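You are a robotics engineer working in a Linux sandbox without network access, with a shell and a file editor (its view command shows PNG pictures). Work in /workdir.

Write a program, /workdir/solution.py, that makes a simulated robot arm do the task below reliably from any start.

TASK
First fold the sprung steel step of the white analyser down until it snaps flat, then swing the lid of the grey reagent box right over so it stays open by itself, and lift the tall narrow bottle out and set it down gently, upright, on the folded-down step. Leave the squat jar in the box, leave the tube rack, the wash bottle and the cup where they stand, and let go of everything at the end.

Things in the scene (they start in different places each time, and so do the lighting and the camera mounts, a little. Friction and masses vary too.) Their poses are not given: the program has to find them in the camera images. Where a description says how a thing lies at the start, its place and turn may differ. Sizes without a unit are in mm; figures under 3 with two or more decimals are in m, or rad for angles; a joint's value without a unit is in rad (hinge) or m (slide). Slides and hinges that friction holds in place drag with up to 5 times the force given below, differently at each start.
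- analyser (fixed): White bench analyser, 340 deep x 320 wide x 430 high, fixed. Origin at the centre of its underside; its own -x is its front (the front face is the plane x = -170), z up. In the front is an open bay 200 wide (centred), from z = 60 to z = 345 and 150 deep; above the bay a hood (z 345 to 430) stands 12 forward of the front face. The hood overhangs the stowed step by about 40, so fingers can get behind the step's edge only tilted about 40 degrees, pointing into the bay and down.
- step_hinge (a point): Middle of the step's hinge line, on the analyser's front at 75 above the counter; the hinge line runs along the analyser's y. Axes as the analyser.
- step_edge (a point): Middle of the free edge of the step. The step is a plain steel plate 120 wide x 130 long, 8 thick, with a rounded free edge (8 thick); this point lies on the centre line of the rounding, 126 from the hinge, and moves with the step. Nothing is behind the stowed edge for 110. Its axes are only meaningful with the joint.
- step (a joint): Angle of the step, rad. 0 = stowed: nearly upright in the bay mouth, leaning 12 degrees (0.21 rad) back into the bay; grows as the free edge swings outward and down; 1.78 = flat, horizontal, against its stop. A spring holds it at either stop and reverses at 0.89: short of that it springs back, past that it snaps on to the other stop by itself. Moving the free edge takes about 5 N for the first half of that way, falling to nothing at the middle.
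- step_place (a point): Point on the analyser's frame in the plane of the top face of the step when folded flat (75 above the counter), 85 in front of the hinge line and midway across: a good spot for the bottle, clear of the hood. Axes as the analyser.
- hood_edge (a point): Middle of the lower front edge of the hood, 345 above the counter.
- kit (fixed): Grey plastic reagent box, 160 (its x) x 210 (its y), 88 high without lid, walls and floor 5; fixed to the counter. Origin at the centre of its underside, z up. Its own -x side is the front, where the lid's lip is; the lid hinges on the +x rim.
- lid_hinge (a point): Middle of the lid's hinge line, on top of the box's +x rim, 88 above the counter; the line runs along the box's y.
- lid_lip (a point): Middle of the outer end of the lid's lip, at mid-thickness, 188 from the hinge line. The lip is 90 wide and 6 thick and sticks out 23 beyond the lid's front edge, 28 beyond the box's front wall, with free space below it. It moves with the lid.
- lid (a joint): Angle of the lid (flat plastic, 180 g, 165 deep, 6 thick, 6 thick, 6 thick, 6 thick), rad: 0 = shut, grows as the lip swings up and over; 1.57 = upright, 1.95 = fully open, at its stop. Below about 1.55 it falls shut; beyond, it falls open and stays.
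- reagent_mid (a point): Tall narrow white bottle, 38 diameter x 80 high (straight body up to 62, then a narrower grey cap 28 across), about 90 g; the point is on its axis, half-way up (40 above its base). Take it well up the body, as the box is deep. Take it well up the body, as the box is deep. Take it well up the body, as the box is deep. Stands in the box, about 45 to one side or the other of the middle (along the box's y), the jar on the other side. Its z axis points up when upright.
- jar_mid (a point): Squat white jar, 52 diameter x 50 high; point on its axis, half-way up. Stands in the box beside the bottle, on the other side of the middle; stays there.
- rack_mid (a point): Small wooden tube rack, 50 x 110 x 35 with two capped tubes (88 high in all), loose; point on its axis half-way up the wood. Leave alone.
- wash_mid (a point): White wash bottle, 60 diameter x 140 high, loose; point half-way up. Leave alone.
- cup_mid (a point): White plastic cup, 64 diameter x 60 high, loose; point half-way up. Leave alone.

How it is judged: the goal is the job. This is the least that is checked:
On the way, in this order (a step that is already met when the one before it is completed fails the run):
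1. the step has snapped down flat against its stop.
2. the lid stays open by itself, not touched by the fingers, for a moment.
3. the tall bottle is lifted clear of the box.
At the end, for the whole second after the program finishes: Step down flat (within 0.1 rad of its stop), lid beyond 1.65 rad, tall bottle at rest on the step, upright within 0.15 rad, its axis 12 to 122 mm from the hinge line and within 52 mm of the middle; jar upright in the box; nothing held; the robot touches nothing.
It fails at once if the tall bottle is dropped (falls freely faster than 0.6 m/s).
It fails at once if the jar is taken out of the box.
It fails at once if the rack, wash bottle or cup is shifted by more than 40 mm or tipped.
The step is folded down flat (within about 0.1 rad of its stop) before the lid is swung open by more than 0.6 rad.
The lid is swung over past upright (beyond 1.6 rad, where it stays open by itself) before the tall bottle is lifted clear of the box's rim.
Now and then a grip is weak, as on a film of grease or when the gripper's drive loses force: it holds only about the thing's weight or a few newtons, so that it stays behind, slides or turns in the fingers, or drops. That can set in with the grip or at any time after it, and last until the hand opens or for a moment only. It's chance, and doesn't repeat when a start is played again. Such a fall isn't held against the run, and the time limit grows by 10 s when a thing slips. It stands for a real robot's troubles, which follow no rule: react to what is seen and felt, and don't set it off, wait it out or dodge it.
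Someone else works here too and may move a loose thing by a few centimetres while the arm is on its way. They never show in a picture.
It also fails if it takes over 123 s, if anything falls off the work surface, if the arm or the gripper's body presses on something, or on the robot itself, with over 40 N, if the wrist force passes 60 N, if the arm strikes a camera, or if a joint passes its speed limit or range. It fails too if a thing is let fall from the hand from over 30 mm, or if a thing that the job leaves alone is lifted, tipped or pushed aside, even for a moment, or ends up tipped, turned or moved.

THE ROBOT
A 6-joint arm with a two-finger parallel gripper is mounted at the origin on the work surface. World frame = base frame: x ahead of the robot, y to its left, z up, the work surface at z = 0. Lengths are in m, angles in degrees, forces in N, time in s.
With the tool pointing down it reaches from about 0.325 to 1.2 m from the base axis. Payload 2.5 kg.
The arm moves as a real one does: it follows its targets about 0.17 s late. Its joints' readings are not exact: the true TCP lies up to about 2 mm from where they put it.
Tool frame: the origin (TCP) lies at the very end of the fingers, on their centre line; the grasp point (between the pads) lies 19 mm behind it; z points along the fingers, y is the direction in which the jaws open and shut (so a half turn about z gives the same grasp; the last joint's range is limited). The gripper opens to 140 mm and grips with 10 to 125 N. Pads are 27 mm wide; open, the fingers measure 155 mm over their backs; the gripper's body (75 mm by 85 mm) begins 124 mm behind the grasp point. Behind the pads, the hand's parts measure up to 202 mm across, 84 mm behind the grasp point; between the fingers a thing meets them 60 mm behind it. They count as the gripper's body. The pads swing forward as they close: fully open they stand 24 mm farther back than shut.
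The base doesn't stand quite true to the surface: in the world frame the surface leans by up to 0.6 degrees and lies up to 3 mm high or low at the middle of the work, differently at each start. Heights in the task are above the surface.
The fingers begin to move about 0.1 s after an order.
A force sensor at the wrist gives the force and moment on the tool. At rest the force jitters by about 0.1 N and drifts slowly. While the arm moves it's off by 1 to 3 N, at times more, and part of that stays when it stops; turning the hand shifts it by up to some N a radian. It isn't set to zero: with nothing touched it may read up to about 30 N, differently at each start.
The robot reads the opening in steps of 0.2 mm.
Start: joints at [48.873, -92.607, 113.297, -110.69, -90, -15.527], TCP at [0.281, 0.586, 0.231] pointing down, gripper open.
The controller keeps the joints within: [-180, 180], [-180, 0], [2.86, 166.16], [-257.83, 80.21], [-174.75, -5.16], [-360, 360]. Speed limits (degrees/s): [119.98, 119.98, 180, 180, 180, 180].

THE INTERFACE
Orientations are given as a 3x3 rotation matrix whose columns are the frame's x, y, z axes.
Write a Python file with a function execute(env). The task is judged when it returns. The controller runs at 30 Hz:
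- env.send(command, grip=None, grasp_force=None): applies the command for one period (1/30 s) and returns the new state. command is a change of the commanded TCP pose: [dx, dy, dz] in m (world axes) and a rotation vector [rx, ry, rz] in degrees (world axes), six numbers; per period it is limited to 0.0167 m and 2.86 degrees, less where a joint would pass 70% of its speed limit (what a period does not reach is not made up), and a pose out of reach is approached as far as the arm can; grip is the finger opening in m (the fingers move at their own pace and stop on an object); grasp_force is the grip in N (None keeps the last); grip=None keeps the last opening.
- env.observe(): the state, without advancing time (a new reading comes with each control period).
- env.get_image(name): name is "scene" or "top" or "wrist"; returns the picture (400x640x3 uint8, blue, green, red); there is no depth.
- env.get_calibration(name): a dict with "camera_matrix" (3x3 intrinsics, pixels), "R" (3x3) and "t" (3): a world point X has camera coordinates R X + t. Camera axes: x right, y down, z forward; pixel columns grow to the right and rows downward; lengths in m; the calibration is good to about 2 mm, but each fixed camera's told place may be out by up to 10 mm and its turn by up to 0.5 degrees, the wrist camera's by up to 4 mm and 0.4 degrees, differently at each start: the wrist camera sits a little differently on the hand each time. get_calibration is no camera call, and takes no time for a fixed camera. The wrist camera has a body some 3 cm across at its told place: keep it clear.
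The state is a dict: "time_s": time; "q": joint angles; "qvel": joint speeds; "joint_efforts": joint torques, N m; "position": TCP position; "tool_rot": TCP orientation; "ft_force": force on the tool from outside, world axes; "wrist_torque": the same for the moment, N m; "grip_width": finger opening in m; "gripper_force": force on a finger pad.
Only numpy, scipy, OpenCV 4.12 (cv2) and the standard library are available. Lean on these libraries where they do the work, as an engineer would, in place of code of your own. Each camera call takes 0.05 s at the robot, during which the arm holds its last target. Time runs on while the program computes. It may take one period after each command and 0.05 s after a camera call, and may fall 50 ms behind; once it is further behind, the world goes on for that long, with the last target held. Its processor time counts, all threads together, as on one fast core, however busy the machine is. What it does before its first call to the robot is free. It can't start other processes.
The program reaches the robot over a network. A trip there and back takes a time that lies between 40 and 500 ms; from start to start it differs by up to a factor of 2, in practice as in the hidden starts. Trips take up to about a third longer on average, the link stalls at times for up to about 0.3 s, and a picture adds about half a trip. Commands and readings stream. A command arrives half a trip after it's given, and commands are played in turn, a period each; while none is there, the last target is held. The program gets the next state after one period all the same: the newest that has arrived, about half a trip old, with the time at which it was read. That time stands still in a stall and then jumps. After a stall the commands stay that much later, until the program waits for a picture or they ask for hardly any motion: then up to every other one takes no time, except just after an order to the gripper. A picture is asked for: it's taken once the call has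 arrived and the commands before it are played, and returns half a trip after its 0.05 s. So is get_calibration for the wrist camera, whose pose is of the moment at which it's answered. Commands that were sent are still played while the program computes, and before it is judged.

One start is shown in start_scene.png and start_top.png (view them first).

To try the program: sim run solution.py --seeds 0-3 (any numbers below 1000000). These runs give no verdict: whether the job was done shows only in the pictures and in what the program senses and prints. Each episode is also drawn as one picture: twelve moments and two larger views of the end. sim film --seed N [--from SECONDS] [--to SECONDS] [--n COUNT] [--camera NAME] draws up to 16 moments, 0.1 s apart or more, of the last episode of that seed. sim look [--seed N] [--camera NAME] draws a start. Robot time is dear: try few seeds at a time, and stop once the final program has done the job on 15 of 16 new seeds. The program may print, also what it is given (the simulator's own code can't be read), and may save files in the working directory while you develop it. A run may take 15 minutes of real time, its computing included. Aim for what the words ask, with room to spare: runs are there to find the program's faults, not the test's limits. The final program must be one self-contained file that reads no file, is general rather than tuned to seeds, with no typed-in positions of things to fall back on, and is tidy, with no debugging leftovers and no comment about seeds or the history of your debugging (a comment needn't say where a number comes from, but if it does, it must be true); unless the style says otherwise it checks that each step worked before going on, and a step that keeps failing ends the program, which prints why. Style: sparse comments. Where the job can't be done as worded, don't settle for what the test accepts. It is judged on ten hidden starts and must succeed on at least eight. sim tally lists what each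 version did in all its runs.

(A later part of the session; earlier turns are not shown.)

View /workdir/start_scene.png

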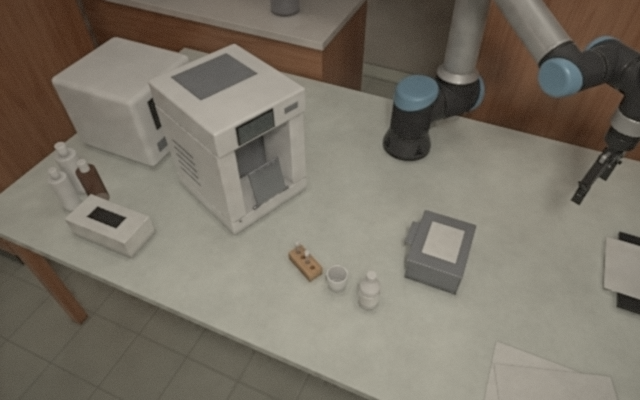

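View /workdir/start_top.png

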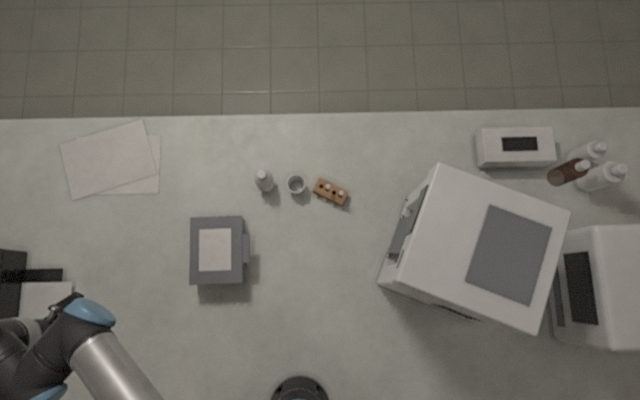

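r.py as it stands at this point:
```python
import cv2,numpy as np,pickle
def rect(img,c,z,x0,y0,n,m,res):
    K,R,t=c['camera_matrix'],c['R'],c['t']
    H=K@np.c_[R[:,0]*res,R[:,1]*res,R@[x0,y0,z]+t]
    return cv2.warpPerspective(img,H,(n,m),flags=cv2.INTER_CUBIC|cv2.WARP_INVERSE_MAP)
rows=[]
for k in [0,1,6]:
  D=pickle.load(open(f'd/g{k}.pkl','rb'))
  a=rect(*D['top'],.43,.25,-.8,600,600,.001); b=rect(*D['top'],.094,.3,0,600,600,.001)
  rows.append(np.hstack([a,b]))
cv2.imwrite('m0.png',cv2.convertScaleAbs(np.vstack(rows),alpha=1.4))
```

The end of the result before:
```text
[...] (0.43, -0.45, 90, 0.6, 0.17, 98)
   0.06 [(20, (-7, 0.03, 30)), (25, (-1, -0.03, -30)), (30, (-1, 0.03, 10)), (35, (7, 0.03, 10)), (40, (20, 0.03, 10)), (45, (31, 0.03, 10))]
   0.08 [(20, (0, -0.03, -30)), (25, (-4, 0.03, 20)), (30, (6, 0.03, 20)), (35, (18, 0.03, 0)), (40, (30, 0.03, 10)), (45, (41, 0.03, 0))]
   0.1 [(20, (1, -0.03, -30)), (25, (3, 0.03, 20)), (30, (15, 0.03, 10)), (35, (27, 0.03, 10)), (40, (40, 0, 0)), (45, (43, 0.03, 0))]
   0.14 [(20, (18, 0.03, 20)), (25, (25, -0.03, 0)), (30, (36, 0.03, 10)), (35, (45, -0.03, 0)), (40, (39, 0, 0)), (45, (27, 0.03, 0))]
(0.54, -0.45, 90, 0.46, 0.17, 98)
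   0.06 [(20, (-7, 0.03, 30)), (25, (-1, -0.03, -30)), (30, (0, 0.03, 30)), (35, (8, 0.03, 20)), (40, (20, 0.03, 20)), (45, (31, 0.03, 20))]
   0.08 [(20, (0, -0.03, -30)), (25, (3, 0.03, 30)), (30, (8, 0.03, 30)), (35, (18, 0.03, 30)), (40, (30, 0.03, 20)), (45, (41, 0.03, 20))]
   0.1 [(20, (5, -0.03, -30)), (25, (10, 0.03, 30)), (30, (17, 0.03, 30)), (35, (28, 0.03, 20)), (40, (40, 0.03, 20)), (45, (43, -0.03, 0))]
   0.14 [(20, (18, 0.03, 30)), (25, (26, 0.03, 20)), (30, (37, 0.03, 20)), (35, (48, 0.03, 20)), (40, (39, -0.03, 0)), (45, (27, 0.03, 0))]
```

```bash
cd /workdir; cat > p1.py <<'E'
"""Fold the analyser's step down, open the reagent box and stand the tall bottle on the step."""
from itertools import product

import cv2
import numpy as np
from scipy.ndimage import map_coordinates
from scipy.optimize import least_squares
from scipy.spatial.transform import Rotation

DT = 1 / 30
UP = np.array([0.0, 0.0, 1.0])
DOWN = np.diag([1.0, -1.0, -1.0])


class Failure(Exception):
    pass


def rot(axis, degrees):
    return Rotation.from_euler(axis, degrees, degrees=True).as_matrix()


def mm(*values):
    return np.array(values, float) / 1000


def hand(heading, tilt=0.0, skew=0.0):
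    """Tool orientation with the fingers tilted towards `heading` and the camera on the upper side."""
    return rot("z", heading) @ rot("y", -tilt) @ DOWN @ rot("x", skew)


class Frame:
    def __init__(self, origin, yaw):
        self.origin, self.yaw, self.axes = np.array(origin, float), yaw, rot("z", yaw)

    def world(self, points):
        return points @ self.axes.T + self.origin

    def local(self, points):
        return (points - self.origin) @ self.axes


# ---------------------------------------------------------------- vision

class View:
    def __init__(self, image, K, R, t):
        self.image, self.K, self.R, self.t = image, np.array(K), np.array(R), np.array(t)
        self.grey = cv2.cvtColor(image, cv2.COLOR_BGR2GRAY)
        self.log = cv2.GaussianBlur(np.log(self.grey.astype(np.float32) + 10), (0, 0), 0.9)
        self.centre = -self.R.T @ self.t

    def project(self, points):
        p = (points @ self.R.T + self.t) @ self.K.T
        return p[..., :2] / np.maximum(p[..., 2:], 1e-3)

    def sample(self, pixels):
        return map_coordinates(self.log, [pixels[..., 1], pixels[..., 0]], order=1, mode="nearest")

    def plan(self, corner, size, step):
        """The picture laid out on the horizontal plane through `corner`."""
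        H = self.K @ np.c_[self.R[:, :2] * step, self.R @ corner + self.t]
        return cv2.warpPerspective(self.grey, H, size, flags=cv2.INTER_LINEAR | cv2.WARP_INVERSE_MAP)


def outline(corners, sign=0, closed=True, spacing=8):
    """Rows of point, tangent and sign; sign 1 means brighter on the left of the line."""
    corners = np.array(corners, float)
    ends = np.roll(corners, -1, 0) if closed else corners[1:]
    rows = []
    for a, b in zip(corners, ends):
        length = np.linalg.norm(b - a)
        n = max(2, int(length / spacing))
        rows += [[*(a + (b - a) * (i + 1) / (n + 1)) / 1000, *(b - a) / length, sign] for i in range(n)]
    return np.array(rows)


def rectangle(x0, x1, y, z, sign):
    return outline([(x0, -y, z), (x1, -y, z), (x1, y, z), (x0, y, z)], sign)


LID_EDGES = np.vstack([
    rectangle(-50, 50, 65, 94, 1),
    outline([(-85, -105, 94), (80, -105, 94), (80, 105, 94), (-85, 105, 94), (-85, 45, 94),
             (-108, 45, 94), (-108, -45, 94), (-85, -45, 94)], 0)])
ROOF_EDGES = np.vstack([rectangle(-25, 135, 100, 430, -1), rectangle(-178, 166, 156, 430, 1)])


def edge_pixels(view, points, tangents):
    pixels = view.project(points)
    along = view.project(points + 1e-3 * tangents) - pixels
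    normals = along[..., ::-1] * [1, -1] / np.linalg.norm(along, axis=-1, keepdims=True)
    return pixels, normals


def contrast(view, pixels, normals, signs):
    step = view.sample(pixels + normals) - view.sample(pixels - normals)
    return np.where(signs == 0, np.abs(step), step * signs)


def edge_score(view, frame, edges, slack=1):
    """Mean edge evidence, 0 to 1, within `slack` pixels of the model's edges."""
    pixels, normals = edge_pixels(view, frame.world(edges[:, :3]), edges[:, 3:6] @ frame.axes.T)
    offsets = np.arange(-slack, slack + 1)[:, None, None]
    return np.tanh(contrast(view, pixels + offsets * normals, normals, edges[:, 6]).max(0) / 0.08).mean()


def find_patches(view, height, size, dark):
    """Centres and headings of rectangular patches of a given size on a horizontal plane."""
    step, corner = 0.003, np.array([0.1, -1.0, height])
    plan = cv2.GaussianBlur(view.plan(corner, (370, 670), step), (0, 0), 0.7)
    for level in range(24, 240, 4):
        mask = (plan < level) if dark else (plan > level)
        for contour in cv2.findContours(mask.astype(np.uint8), cv2.RETR_LIST, cv2.CHAIN_APPROX_SIMPLE)[0]:
            if len(contour) < 4:
                continue
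            (u, v), (w, h), angle = cv2.minAreaRect(contour)
            if w > h:
                w, h, angle = h, w, angle + 90
            if np.abs(np.array([w, h]) * step / size - 1).max() < 0.12 and cv2.contourArea(contour) > 0.86 * w * h:
                yield corner[:2] + step * np.array([u, v]), angle


def locate(views, edges, height, size, offset, dark):
    """Rough frame of a fixture from the patch on its top, averaged over the fixed cameras."""
    found = []
    for view in views:
        frames = [Frame([*(centre - rot("z", yaw)[:2, 0] * offset), 0], yaw)
                  for centre, angle in find_patches(view, height, size, dark) for yaw in (angle, angle - 180)]
        scored = [(edge_score(view, frame, edges), frame) for frame in frames]
        found += [max(scored, key=lambda item: item[0])] if scored else []
    if not found:
        return None
    best = max(found, key=lambda item: item[0])[1]
    near = [f.origin for _, f in found if np.linalg.norm(f.origin - best.origin) < 0.045]
    return Frame(np.mean(near, 0), best.yaw)


# ---------------------------------------------------------------- motion

def split(R):
    """Heading and lean of a tool orientation; the heading's range keeps the last joint from winding up."""
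    axis = np.cross(-UP, R[:, 2])
    lean = axis / max(np.linalg.norm(axis), 1e-9) * np.arccos(np.clip(-R[2, 2], -1, 1))
    x = Rotation.from_rotvec(-lean).apply(R[:, 0])
    return np.r_[np.radians((np.degrees(np.arctan2(x[1], x[0])) + 225) % 360 - 225), lean[:2]]


def join(angles):
    return Rotation.from_rotvec([*angles[1:], 0]).as_matrix() @ rot("z", np.degrees(angles[0])) @ DOWN


class Robot:
    def __init__(self, env):
        self.env = env
        self.state = env.observe()
        self.p, self.R = np.array(self.state["position"]), np.array(self.state["tool_rot"])
        wrist = env.get_calibration("wrist")
        self.K = wrist["camera_matrix"]
        self.camera_axes = self.R.T @ np.array(wrist["R"]).T
        self.camera_place = self.R.T @ (-np.array(wrist["R"]).T @ wrist["t"] - self.p)

    def send(self, p, R):
        turn = Rotation.from_matrix(R @ self.R.T).as_rotvec(degrees=True)
        self.state = self.env.send(np.r_[p - self.p, turn])
        self.p, self.R = p, R

    def grip(self, opening, force=None):
        self.state = self.env.send(np.zeros(6), grip=opening, grasp_force=force)

    def wait(self, seconds):
        for _ in range(round(seconds / DT)):
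            self.send(self.p, self.R)

    def follow(self, poses, speed=0.3, turn=65.0, ramp=0.4, stop=None):
        """Run through the poses at an even pace; False if `stop` ended the move."""
        knots = np.array([np.r_[p, split(R)] for p, R in [(self.p, self.R), *poses]])
        legs = np.diff(knots, axis=0)
        times = np.r_[0, np.cumsum(np.maximum(np.linalg.norm(legs[:, :3], axis=1) / speed,
                                              np.degrees(np.linalg.norm(legs[:, 3:], axis=1)) / turn) + 1e-6)]
        n = int(np.ceil(times[-1] / DT))
        track = np.column_stack([np.interp(np.linspace(0, times[-1], n + 1), times, k) for k in knots.T])
        window = np.hanning(round(ramp / DT) + 3)[1:-1]
        steps = np.column_stack([np.convolve(d, window / window.sum()) for d in np.diff(track, axis=0).T])
        for point in knots[0] + np.cumsum(steps, axis=0):
            self.send(point[:3], join(point[3:]))
            if stop and stop():
                return False
        return True

    def move(self, p, R=None, **pace):
        return self.follow([(p, self.R if R is None else R)], **pace)

    def settle(self):
        for _ in range(60):
            self.send(self.p, self.R)
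            if np.linalg.norm(self.state["position"] - self.p) < 0.0007 and np.abs(self.state["qvel"]).max() < 0.5:
                return

    def fixed_view(self, name):
        c = self.env.get_calibration(name)
        return View(self.env.get_image(name), c["camera_matrix"], c["R"], c["t"])

    def wrist_view(self):
        self.settle()
        image = self.env.get_image("wrist")
        self.state = self.env.observe()
        p, R = self.state["position"], np.array(self.state["tool_rot"])
        axes = (R @ self.camera_axes).T
        return View(image, self.K, axes, -axes @ (p + R @ self.camera_place))
E
cat > t1.py <<'E'
exec(open('p1.py').read())
import pickle,time
for k in range(12):
    D=pickle.load(open(f'd/g{k}.pkl','rb')); V=[View(D[n][0],*[D[n][1][x] for x in('camera_matrix','R','t')]) for n in('top','scene')]
    t=time.time()
    a=locate(V,ROOF_EDGES,.43,mm(160,200),.055,True); b=locate(V,LID_EDGES,.094,mm(100,130),0,False)
    print(k,a.origin.round(3),round(a.yaw,1),b.origin.round(3),round(b.yaw,1),round(time.time()-t,2),[[round(edge_score(v,f2,LID_EDGES),2) for f2 in (f,Frame(f.origin,f.yaw+180))] for v in V for f in [locate([v],LID_EDGES,.094,mm(100,130),0,False)] if f])
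o=[]
for k in range(12):
    D=pickle.load(open(f'd/g{k}.pkl','rb')); im=D['wrist'][0]
    o.append(cv2.resize(np.hstack([im[205:275,210:260],im[205:275,440:490]]),None,fx=4,fy=4,interpolation=2))
cv2.imwrite('m0.png',np.vstack([np.hstack(o[i:i+3]) for i in (0,3,6,9)]))
E
python3 t1.py
```

View /workdir/m0.png

```text
0 [ 0.52  -0.439  0.   ] -114.9 [0.583 0.28  0.   ] 92.3 0.13 [[np.float64(0.87), np.float64(0.74)], [np.float64(0.87), np.float64(0.77)]]
1 [ 0.463 -0.425  0.   ] -93.2 [0.542 0.256 0.   ] 84.0 0.11 [[np.float64(0.96), np.float64(0.84)], [np.float64(0.98), np.float64(0.85)]]
2 [ 0.493 -0.457  0.   ] -102.9 [0.459 0.246 0.   ] 76.6 0.11 [[np.float64(0.98), np.float64(0.84)], [np.float64(0.9), np.float64(0.81)]]
3 [ 0.496 -0.459  0.   ] -113.8 [0.587 0.284 0.   ] 73.1 0.12 [[np.float64(0.97), np.float64(0.84)], [np.float64(0.95), np.float64(0.82)]]
4 [ 0.515 -0.475  0.   ] -109.4 [0.476 0.191 0.   ] 72.6 0.11 [[np.float64(0.91), np.float64(0.82)], [np.float64(0.91), np.float64(0.85)]]
5 [ 0.554 -0.449  0.   ] -113.2 [0.546 0.2   0.   ] 77.0 0.1 [[np.float64(0.96), np.float64(0.85)]]
6 [ 0.46  -0.404  0.   ] -110.6 [0.527 0.235 0.   ] 96.0 0.11 [[np.float64(0.98), np.float64(0.84)], [np.float64(0.95), np.float64(0.8)]]
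7 [ 0.495 -0.434  0.   ] -106.6 [0.57  0.253 0.   ] 81.9 0.1 [[np.float64(0.93), np.float64(0.78)]]
8 [ 0.493 -0.413  0.   ] -98.1 [0.555 0.178 0.   ] 82.4 0.11 [[np.float64(0.85), np.float64(0.75)], [np.float64(0.93), np.float64(0.85)]]
9 [ 0.518 -0.416  0.   ] -97.8 [0.592 0.243 0.   ] 97.8 0.11 [[np.float64(0.9), np.float64(0.76)], [np.float64(0.86), np.float64(0.72)]]
10 [ 0.54  -0.493  0.   ] -112.5 [0.501 0.176 0.   ] 96.3 0.1 [[np.float64(0.9), np.float64(0.78)], [np.float64(0.93), np.float64(0.77)]]
11 [ 0.482 -0.505  0.   ] -114.9 [0.532 0.261 0.   ] 76.0 0.12 [[np.float64(0.93), np.float64(0.86)], [np.float64(0.97), np.float64(0.89)]]
```

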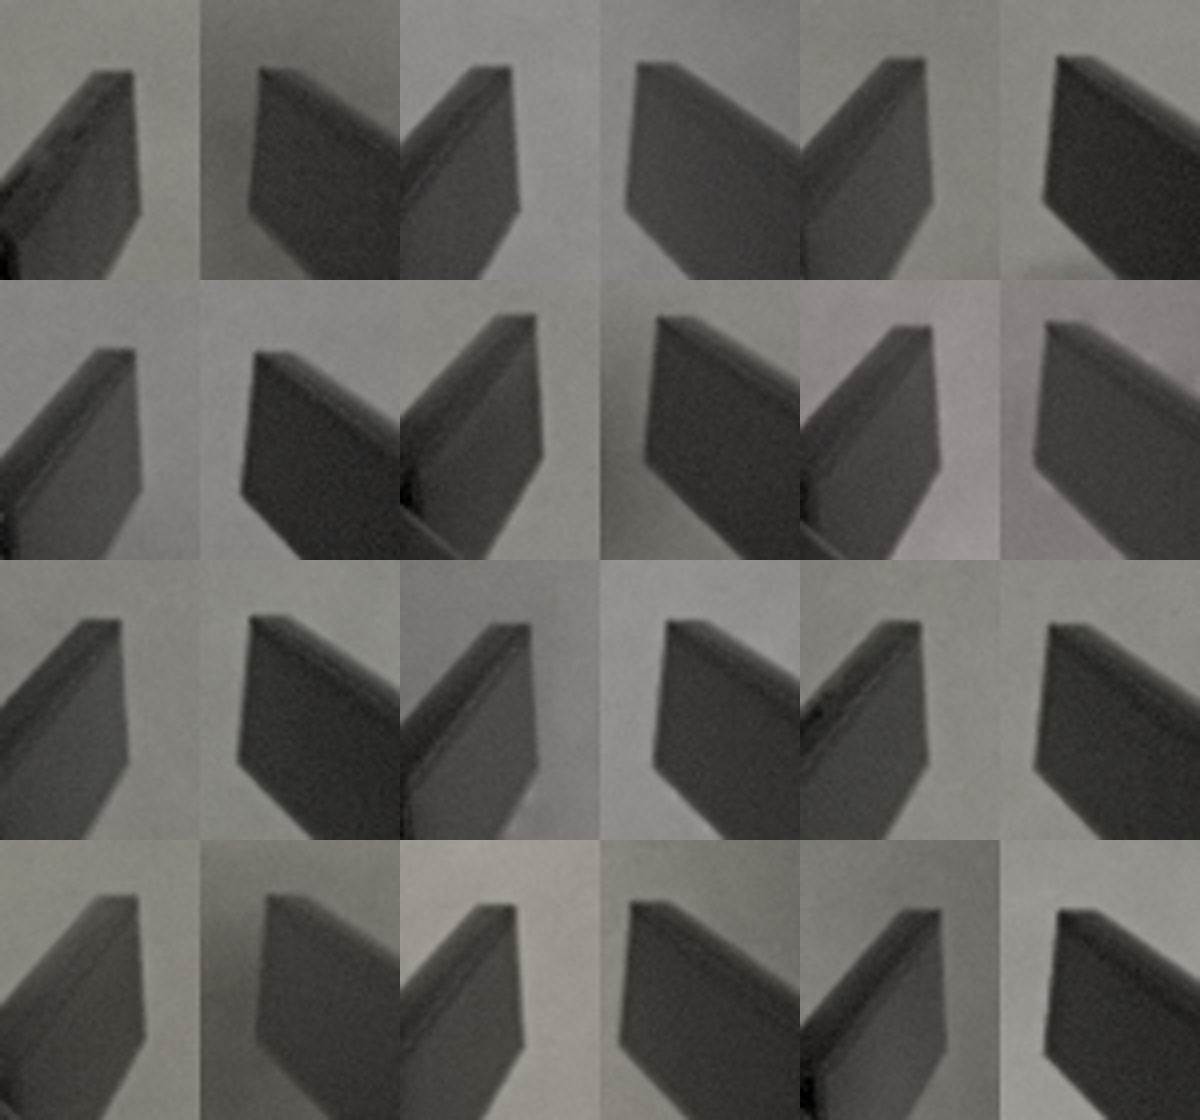

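```bash
cd /workdir; cat > ex1.py <<'E'
def execute(env):
    import pickle
    r=Robot(env); V=[r.fixed_view(n) for n in('top','scene')]
    a=locate(V,ROOF_EDGES,.43,mm(160,200),.055,True); b=locate(V,LID_EDGES,.094,mm(100,130),0,False)
    W=[]
    def snap():
        v=r.wrist_view(); print(r.state['time_s'],(r.state['position']-r.p).round(4),r.state['ft_force'].round(1)); W.append((v.image,v.K,v.R,v.t,r.state))
    snap()
    r.follow([(r.p+mm(0,0,60),r.R),(b.world(mm(-70,-10,210)),hand(b.yaw))]); snap()
    r.follow([(r.p+mm(0,0,100),r.R),(a.world(mm(-300,0,320)),hand(a.yaw+180,-45))]); snap()
    r.move(a.world(mm(-290,0,220))+mm(0,0,20),hand(a.yaw+180,-35)); snap()
    pickle.dump((a.origin,a.yaw,b.origin,b.yaw,W),open(f'/workdir/d/l{int(-a.yaw*10)}.pkl','wb'))
E
cat p1.py ex1.py > dev.py; sim run dev.py --seeds 0-3; python3 -c "
import glob,pickle,cv2,numpy as np
cv2.imwrite('m0.png',np.vstack([np.hstack([w[0] for w in pickle.load(open(f,'rb'))[4][1:]]) for f in sorted(glob.glob('d/l*'))]))"
```

View /workdir/m0.png

```text
seed 0: ran (10.92 s, 0.06 s of it while the program computed)
  peaks (forces smoothed over 0.04 s; joint_speed as a share of its limit): {'wrist_N': 2.14, 'joint_speed': 0.25}
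  printed:
    1.4917 [0.     0.     0.0001] [  3.9   7.5 -12.7]
    4.75 [-0.  0. -0.] [  2.9   7.5 -12.7]
    7.775 [ 0.      0.0001 -0.    ] [  3.6   7.  -14.2]
    9.5 [-0.  0. -0.] [  3.5   7.1 -13.8]
seed 1: ran (11.42 s, 0.05 s of it while the program computed)
  peaks (forces smoothed over 0.04 s; joint_speed as a share of its limit): {'wrist_N': 2.16, 'joint_speed': 0.26}
  printed:
    1.7833 [-0. -0.  0.] [ 1.2 -7.2 -3.3]
    5.1667 [-0. -0. -0.] [ 1.4 -6.7 -3.3]
    8.1167 [-0. -0.  0.] [ 1.6 -5.7 -3. ]
    9.9667 [ 0. -0.  0.] [ 1.6 -6.  -3. ]
seed 2: ran (10.84 s, 0.06 s of it while the program computed)
  peaks (forces smoothed over 0.04 s; joint_speed as a share of its limit): {'wrist_N': 2.14, 'joint_speed': 0.24}
  printed:
    1.4833 [0. 0. 0.] [ -0.3  -2.8 -10.9]
    4.675 [ 0. -0.  0.] [ -0.2  -2.7 -10.7]
    7.725 [0. 0. 0.] [ -0.3  -2.5 -10.9]
    9.425 [0. 0. 0.] [ -0.2  -2.7 -10.8]
seed 3: ran (10.3 s, 0.06 s of it while the program computed)
  peaks (forces smoothed over 0.04 s; joint_speed as a share of its limit): {'wrist_N': 2.16, 'joint_speed': 0.3}
  printed:
    1.3417 [-0. -0. -0.] [ 3.6 -0.   0.4]
    4.425 [ 0. -0. -0.] [3.4 0.1 0.2]
    7.275 [ 0. -0.  0.] [ 3.2 -0.1 -0.2]
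    8.8917 [ 0. -0.  0.] [ 3.4 -0.1 -0.2]
seed 0 drawn, picture: /workdir/pics/film_16_0.png
seed 1 drawn, picture: /workdir/pics/film_16_1.png
seed 2 drawn, picture: /workdir/pics/film_16_2.png
seed 3 drawn, picture: /workdir/pics/film_16_3.png
4 run
```

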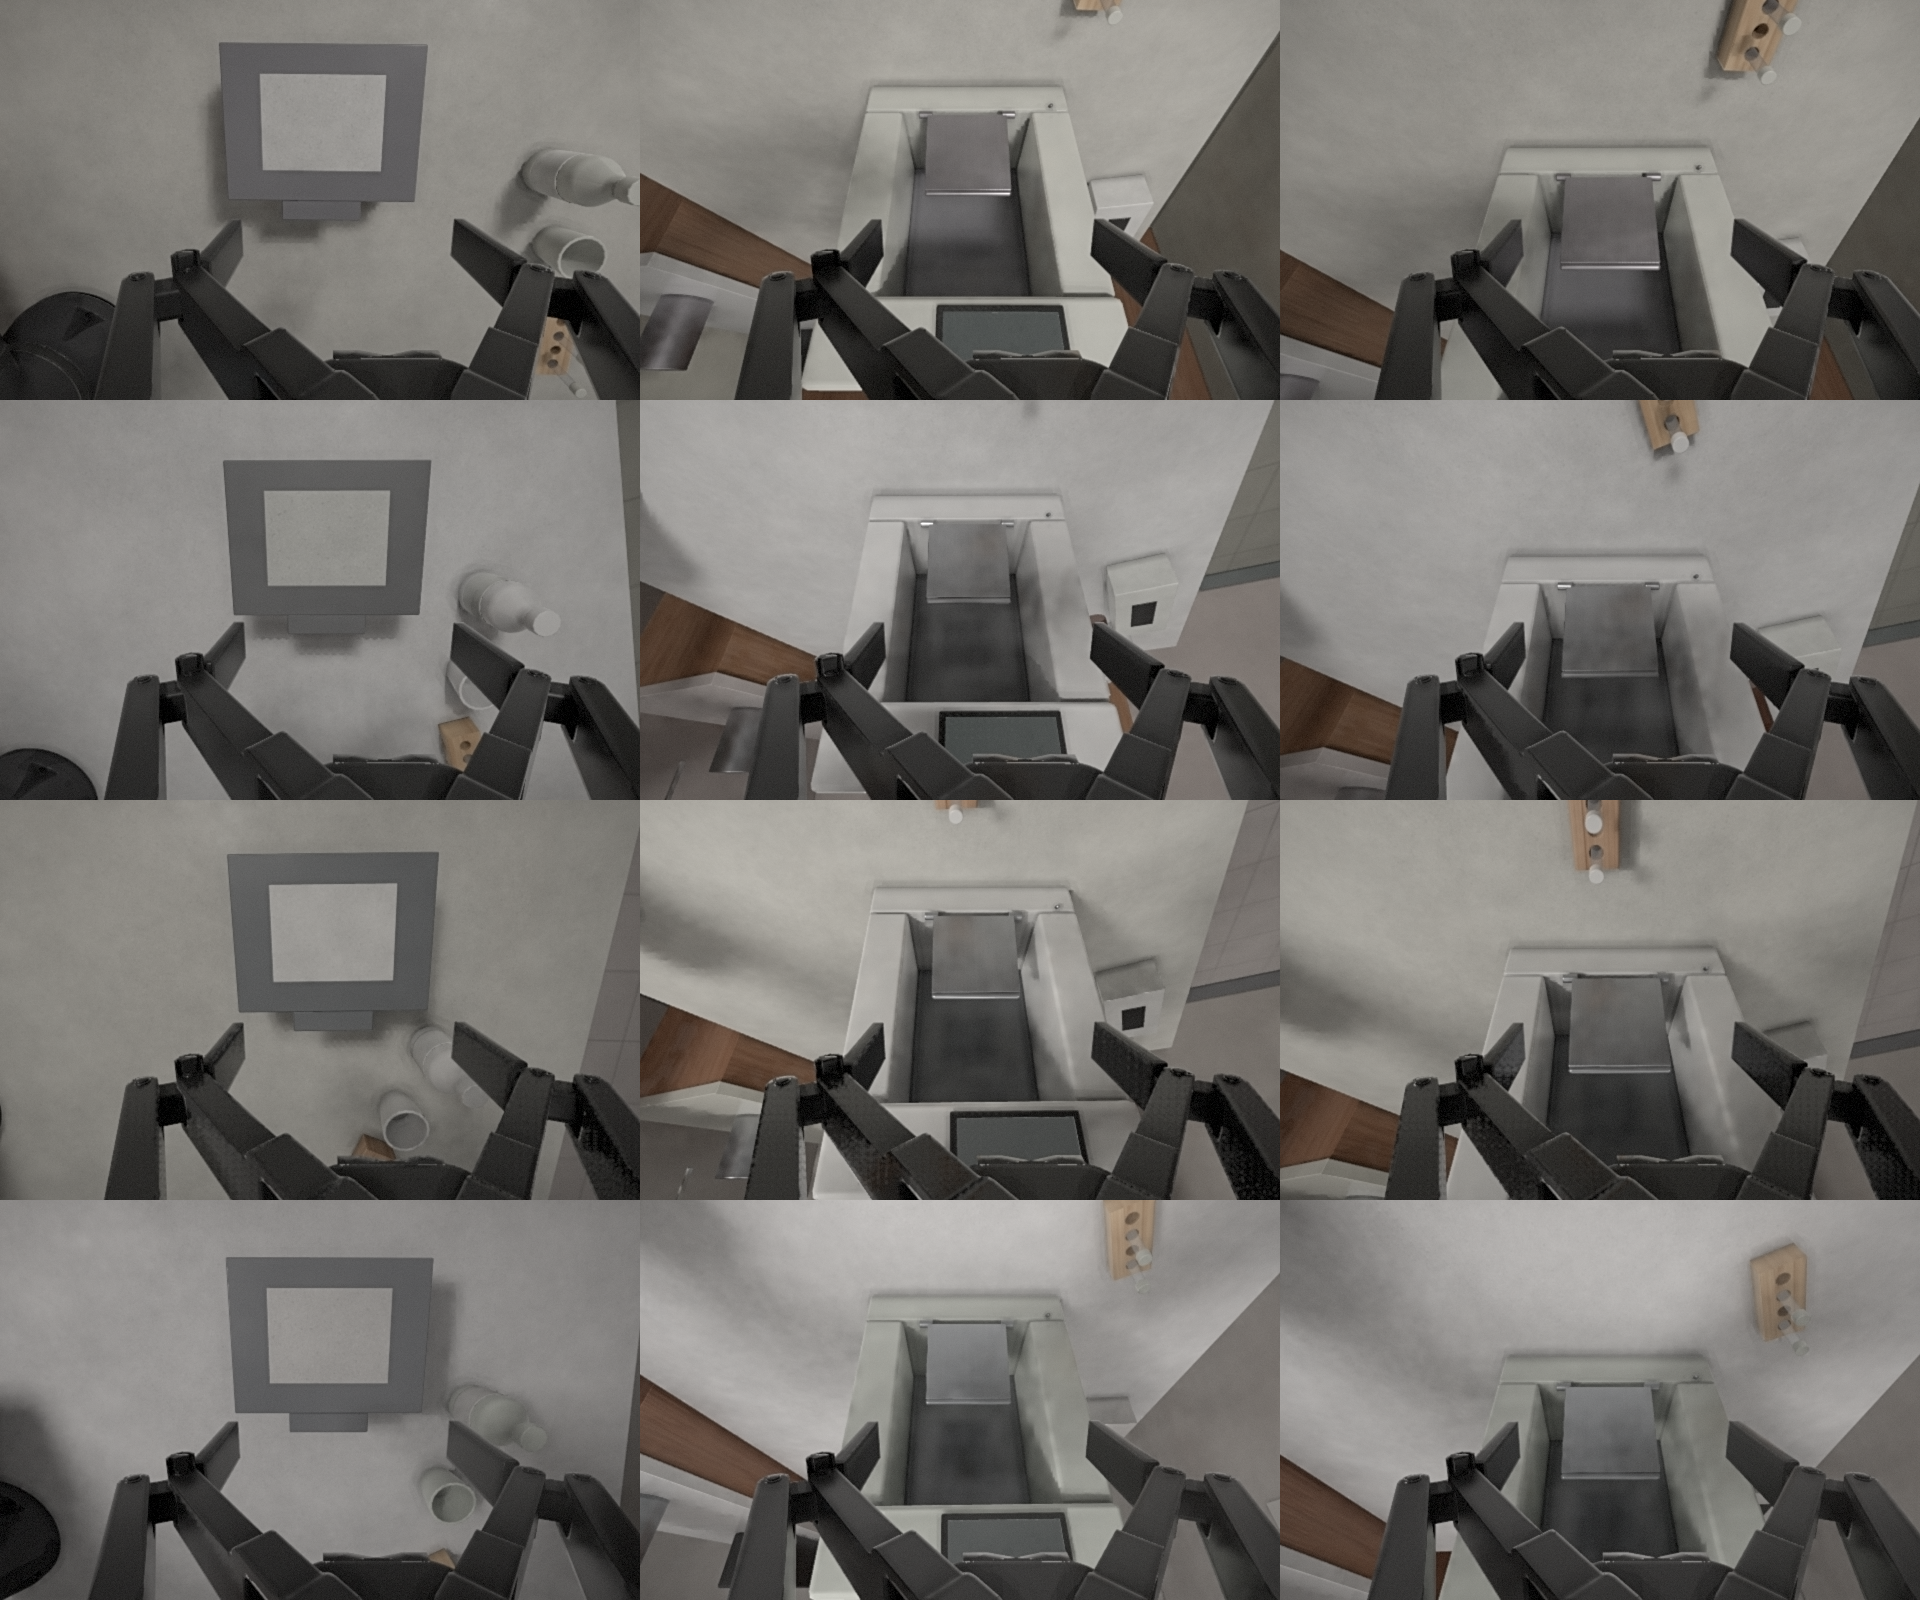

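```bash
cd /workdir; cat > p2.py <<'E'


def swing(points, degrees):
    """Points of the step (mm along it, across it, above its upper face when flat) at a lean from upright."""
    a = np.radians(degrees)
    basis = np.array([[-np.sin(a), 0, np.cos(a)], [0, 1, 0], [np.cos(a), 0, np.sin(a)]])
    return np.array(points, float) @ basis + [-170, 0, 75]


BAY_EDGES = np.vstack([
    outline([(-182, -100, 345), (-182, 100, 345)], 0, False, 4),
    outline([(-170, -100, 70), (-170, -100, 320)], 0, False),
    outline([(-170, 100, 70), (-170, 100, 320)], 0, False),
    outline([(-20, -100, 200), (-20, -100, 60)], 0, False),
    outline([(-20, 100, 200), (-20, 100, 60)], 0, False),
    outline([(-170, -155, 60), (-170, -100, 60)], 0, False),
    outline([(-170, 155, 60), (-170, 100, 60)], 0, False)])
STOWED_EDGES = outline(swing([(10, -60, -4), (129, -60, 3), (129, 60, 3), (10, 60, -4)], -12), 0, False, 4)
FINGER_EDGES = np.vstack([
    outline([(13.5, s * 70, -24), (-13.5, s * 70, -24), (-13.5, s * 70, -50)], -s, False, 2) for s in (-1, 1)] + [
    outline([(13.5, s * 76, -24), (13.5, s * 70, -24)], -s, False, 1) for s in (-1, 1)])


def fit_edges(views, frame, edges, reach, turn=True):
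    """Refine a frame on the pictures' edges; also returns the share of the model's edges found."""
    def placed(x):
        return Frame(frame.origin + x[:3], frame.yaw + x[3] * 400 * turn)

    def pixels_of(view, x):
        f = placed(x)
        return edge_pixels(view, f.world(edges[:, :3]), edges[:, 3:6] @ f.axes.T)

    x = np.zeros(4)
    if reach:
        grid = np.array(list(product(*[np.arange(-r, r + 1e-6, 0.003) for r in (reach, reach, 0.009)])))
        total = 0
        for view in views:
            normals = pixels_of(view, x)[1][::2]
            pixels = view.project(frame.world(edges[::2, :3]) + grid[:, None])
            total = total + np.tanh(contrast(view, pixels, 1.5 * normals, edges[::2, 6]) / 0.15).mean(1)
        x[:3] = grid[np.argmax(total)]
    for window in (5, 3, 2, 2):
        offsets = np.arange(-window, window + 0.01, 0.25)
        marks = []
        for view in views:
            pixels, normals = pixels_of(view, x)
            profile = contrast(view, pixels + offsets[:, None, None] * normals, normals, edges[:, 6])
            peak = profile.argmax(0)
            weight = np.tanh(profile.max(0).clip(0) / 0.1) * (peak > 0) * (peak < len(offsets) - 1)
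            marks.append((view, pixels + offsets[peak, None] * normals, normals, weight))

        def misfit(x):
            return np.concatenate([((pixels_of(v, x)[0] - m) * n).sum(1) * w for v, m, n, w in marks] + [x * 20])
        x = least_squares(misfit, x, loss="cauchy", f_scale=0.5, x_scale=0.001).x
    return placed(x), np.mean([w > 0.3 for *_, w in marks])
E
cat > t2.py <<'E'
exec(open('p1.py').read()+open('p2.py').read())
import pickle,time,glob
np.set_printoptions(precision=1,suppress=True)
def draw(v,f,E,crop=(170,20,300,300),s=2):
    x,y,w,h=crop; im=cv2.resize(cv2.convertScaleAbs(v.image[y:y+h,x:x+w],alpha=1.5),None,fx=s,fy=s,interpolation=2)
    for u in v.project(f.world(E[:,:3])): cv2.circle(im,(int((u[0]-x+.5)*s),int((u[1]-y+.5)*s)),1,(0,0,255),-1)
    return im
rows=[]
for fn in sorted(glob.glob('d/l*')):
    ao,ay,bo,by,W=pickle.load(open(fn,'rb')); V=[View(*w[:4]) for w in W]
    for v,w in zip(V,W):
        s=w[4]; R=v.R@s['tool_rot']; t=v.R@s['position']+v.t
        f,q=fit_edges([View(v.image,v.K,R,t)],Frame([0,0,0],0),FINGER_EDGES,0,False); print(' finger',f.origin*1e3,round(q,2),end='')
    print()
    t=time.time()
    b,q=fit_edges([V[1]],Frame(bo,by),LID_EDGES,.024); print('box',(b.origin-bo)*1e3,round(b.yaw-by,2),q)
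    E=np.vstack([BAY_EDGES,STOWED_EDGES])
    for vs in ([V[2]],[V[3]],V[2:]):
        a,q=fit_edges(vs,Frame(ao,ay),E,.024); print('an',(a.world(mm(-144,0,198))-Frame(ao,ay).world(mm(-144,0,198)))*1e3,round(a.yaw-ay,2),q)
    print(time.time()-t)
    rows.append(np.hstack([draw(V[1],b,LID_EDGES),draw(V[2],a,E),draw(V[3],a,E)]))
cv2.imwrite('m0.png',np.vstack(rows[:3]))
E
python3 t2.py
```

View /workdir/m0.png

```text
 finger [ 1.8 -0.  -3.4] 0.81 finger [ 1.8 -0.  -3.4] 0.81 finger [ 1.9  0.  -3.2] 0.81 finger [ 1.7  0.1 -3.2] 0.81
box [-3.9  4.8 -2.7] -0.57 0.9403973509933775
an [-6.1  1.2 -2.7] -0.01 0.8333333333333334
an [-5.5  0.7 -6.4] 0.18 0.7235772357723578
an [-5.7  1.  -2.7] 0.07 0.7032520325203252
0.2370924949645996
 finger [-1.5  0.7 -1.3] 0.91 finger [-1.5  0.7 -1.1] 0.91 finger [-1.4  0.7 -1. ] 0.84 finger [-1.5  0.6 -1.1] 0.91
box [ -4.  -11.5   0.4] 0.08 0.9271523178807947
an [-13.2 -16.5  -1.7] 0.33 0.8617886178861789
an [-13.6 -16.5  -7.3] 0.53 0.7073170731707317
an [-13.3 -16.3  -6.7] 0.35 0.7886178861788617
0.2549765110015869
 finger [-0.3  1.1 -2.7] 0.81 finger [-0.5  1.  -2.3] 0.81 finger [-0.4  0.9 -2.2] 0.81 finger [-0.8  1.1 -2.3] 0.81
box [ 6.2 -6.2  5.6] 0.59 0.9072847682119205
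an [8.6 9.8 5.4] 0.18 0.8495934959349594
an [9.6 8.6 5.2] 0.24 0.6504065040650406
an [8.9 9.4 5.3] 0.32 0.7520325203252033
0.25626206398010254
 finger [-0.1 -2.7 -2.3] 0.89 finger [ 0.2 -2.6 -2.2] 0.81 finger [-0.  -2.7 -1.7] 0.81 finger [-0.1 -2.7 -1.9] 0.81
box [ 0.7 -9.9 -0.5] -0.06 1.0
an [-6.6 -7.2  3.4] -0.76 0.8333333333333334
an [ -6.4 -12.5   0.4] -0.65 0.6585365853658537
an [-6.5 -9.8  1.9] -0.79 0.725609756097561
0.23806452751159668
```

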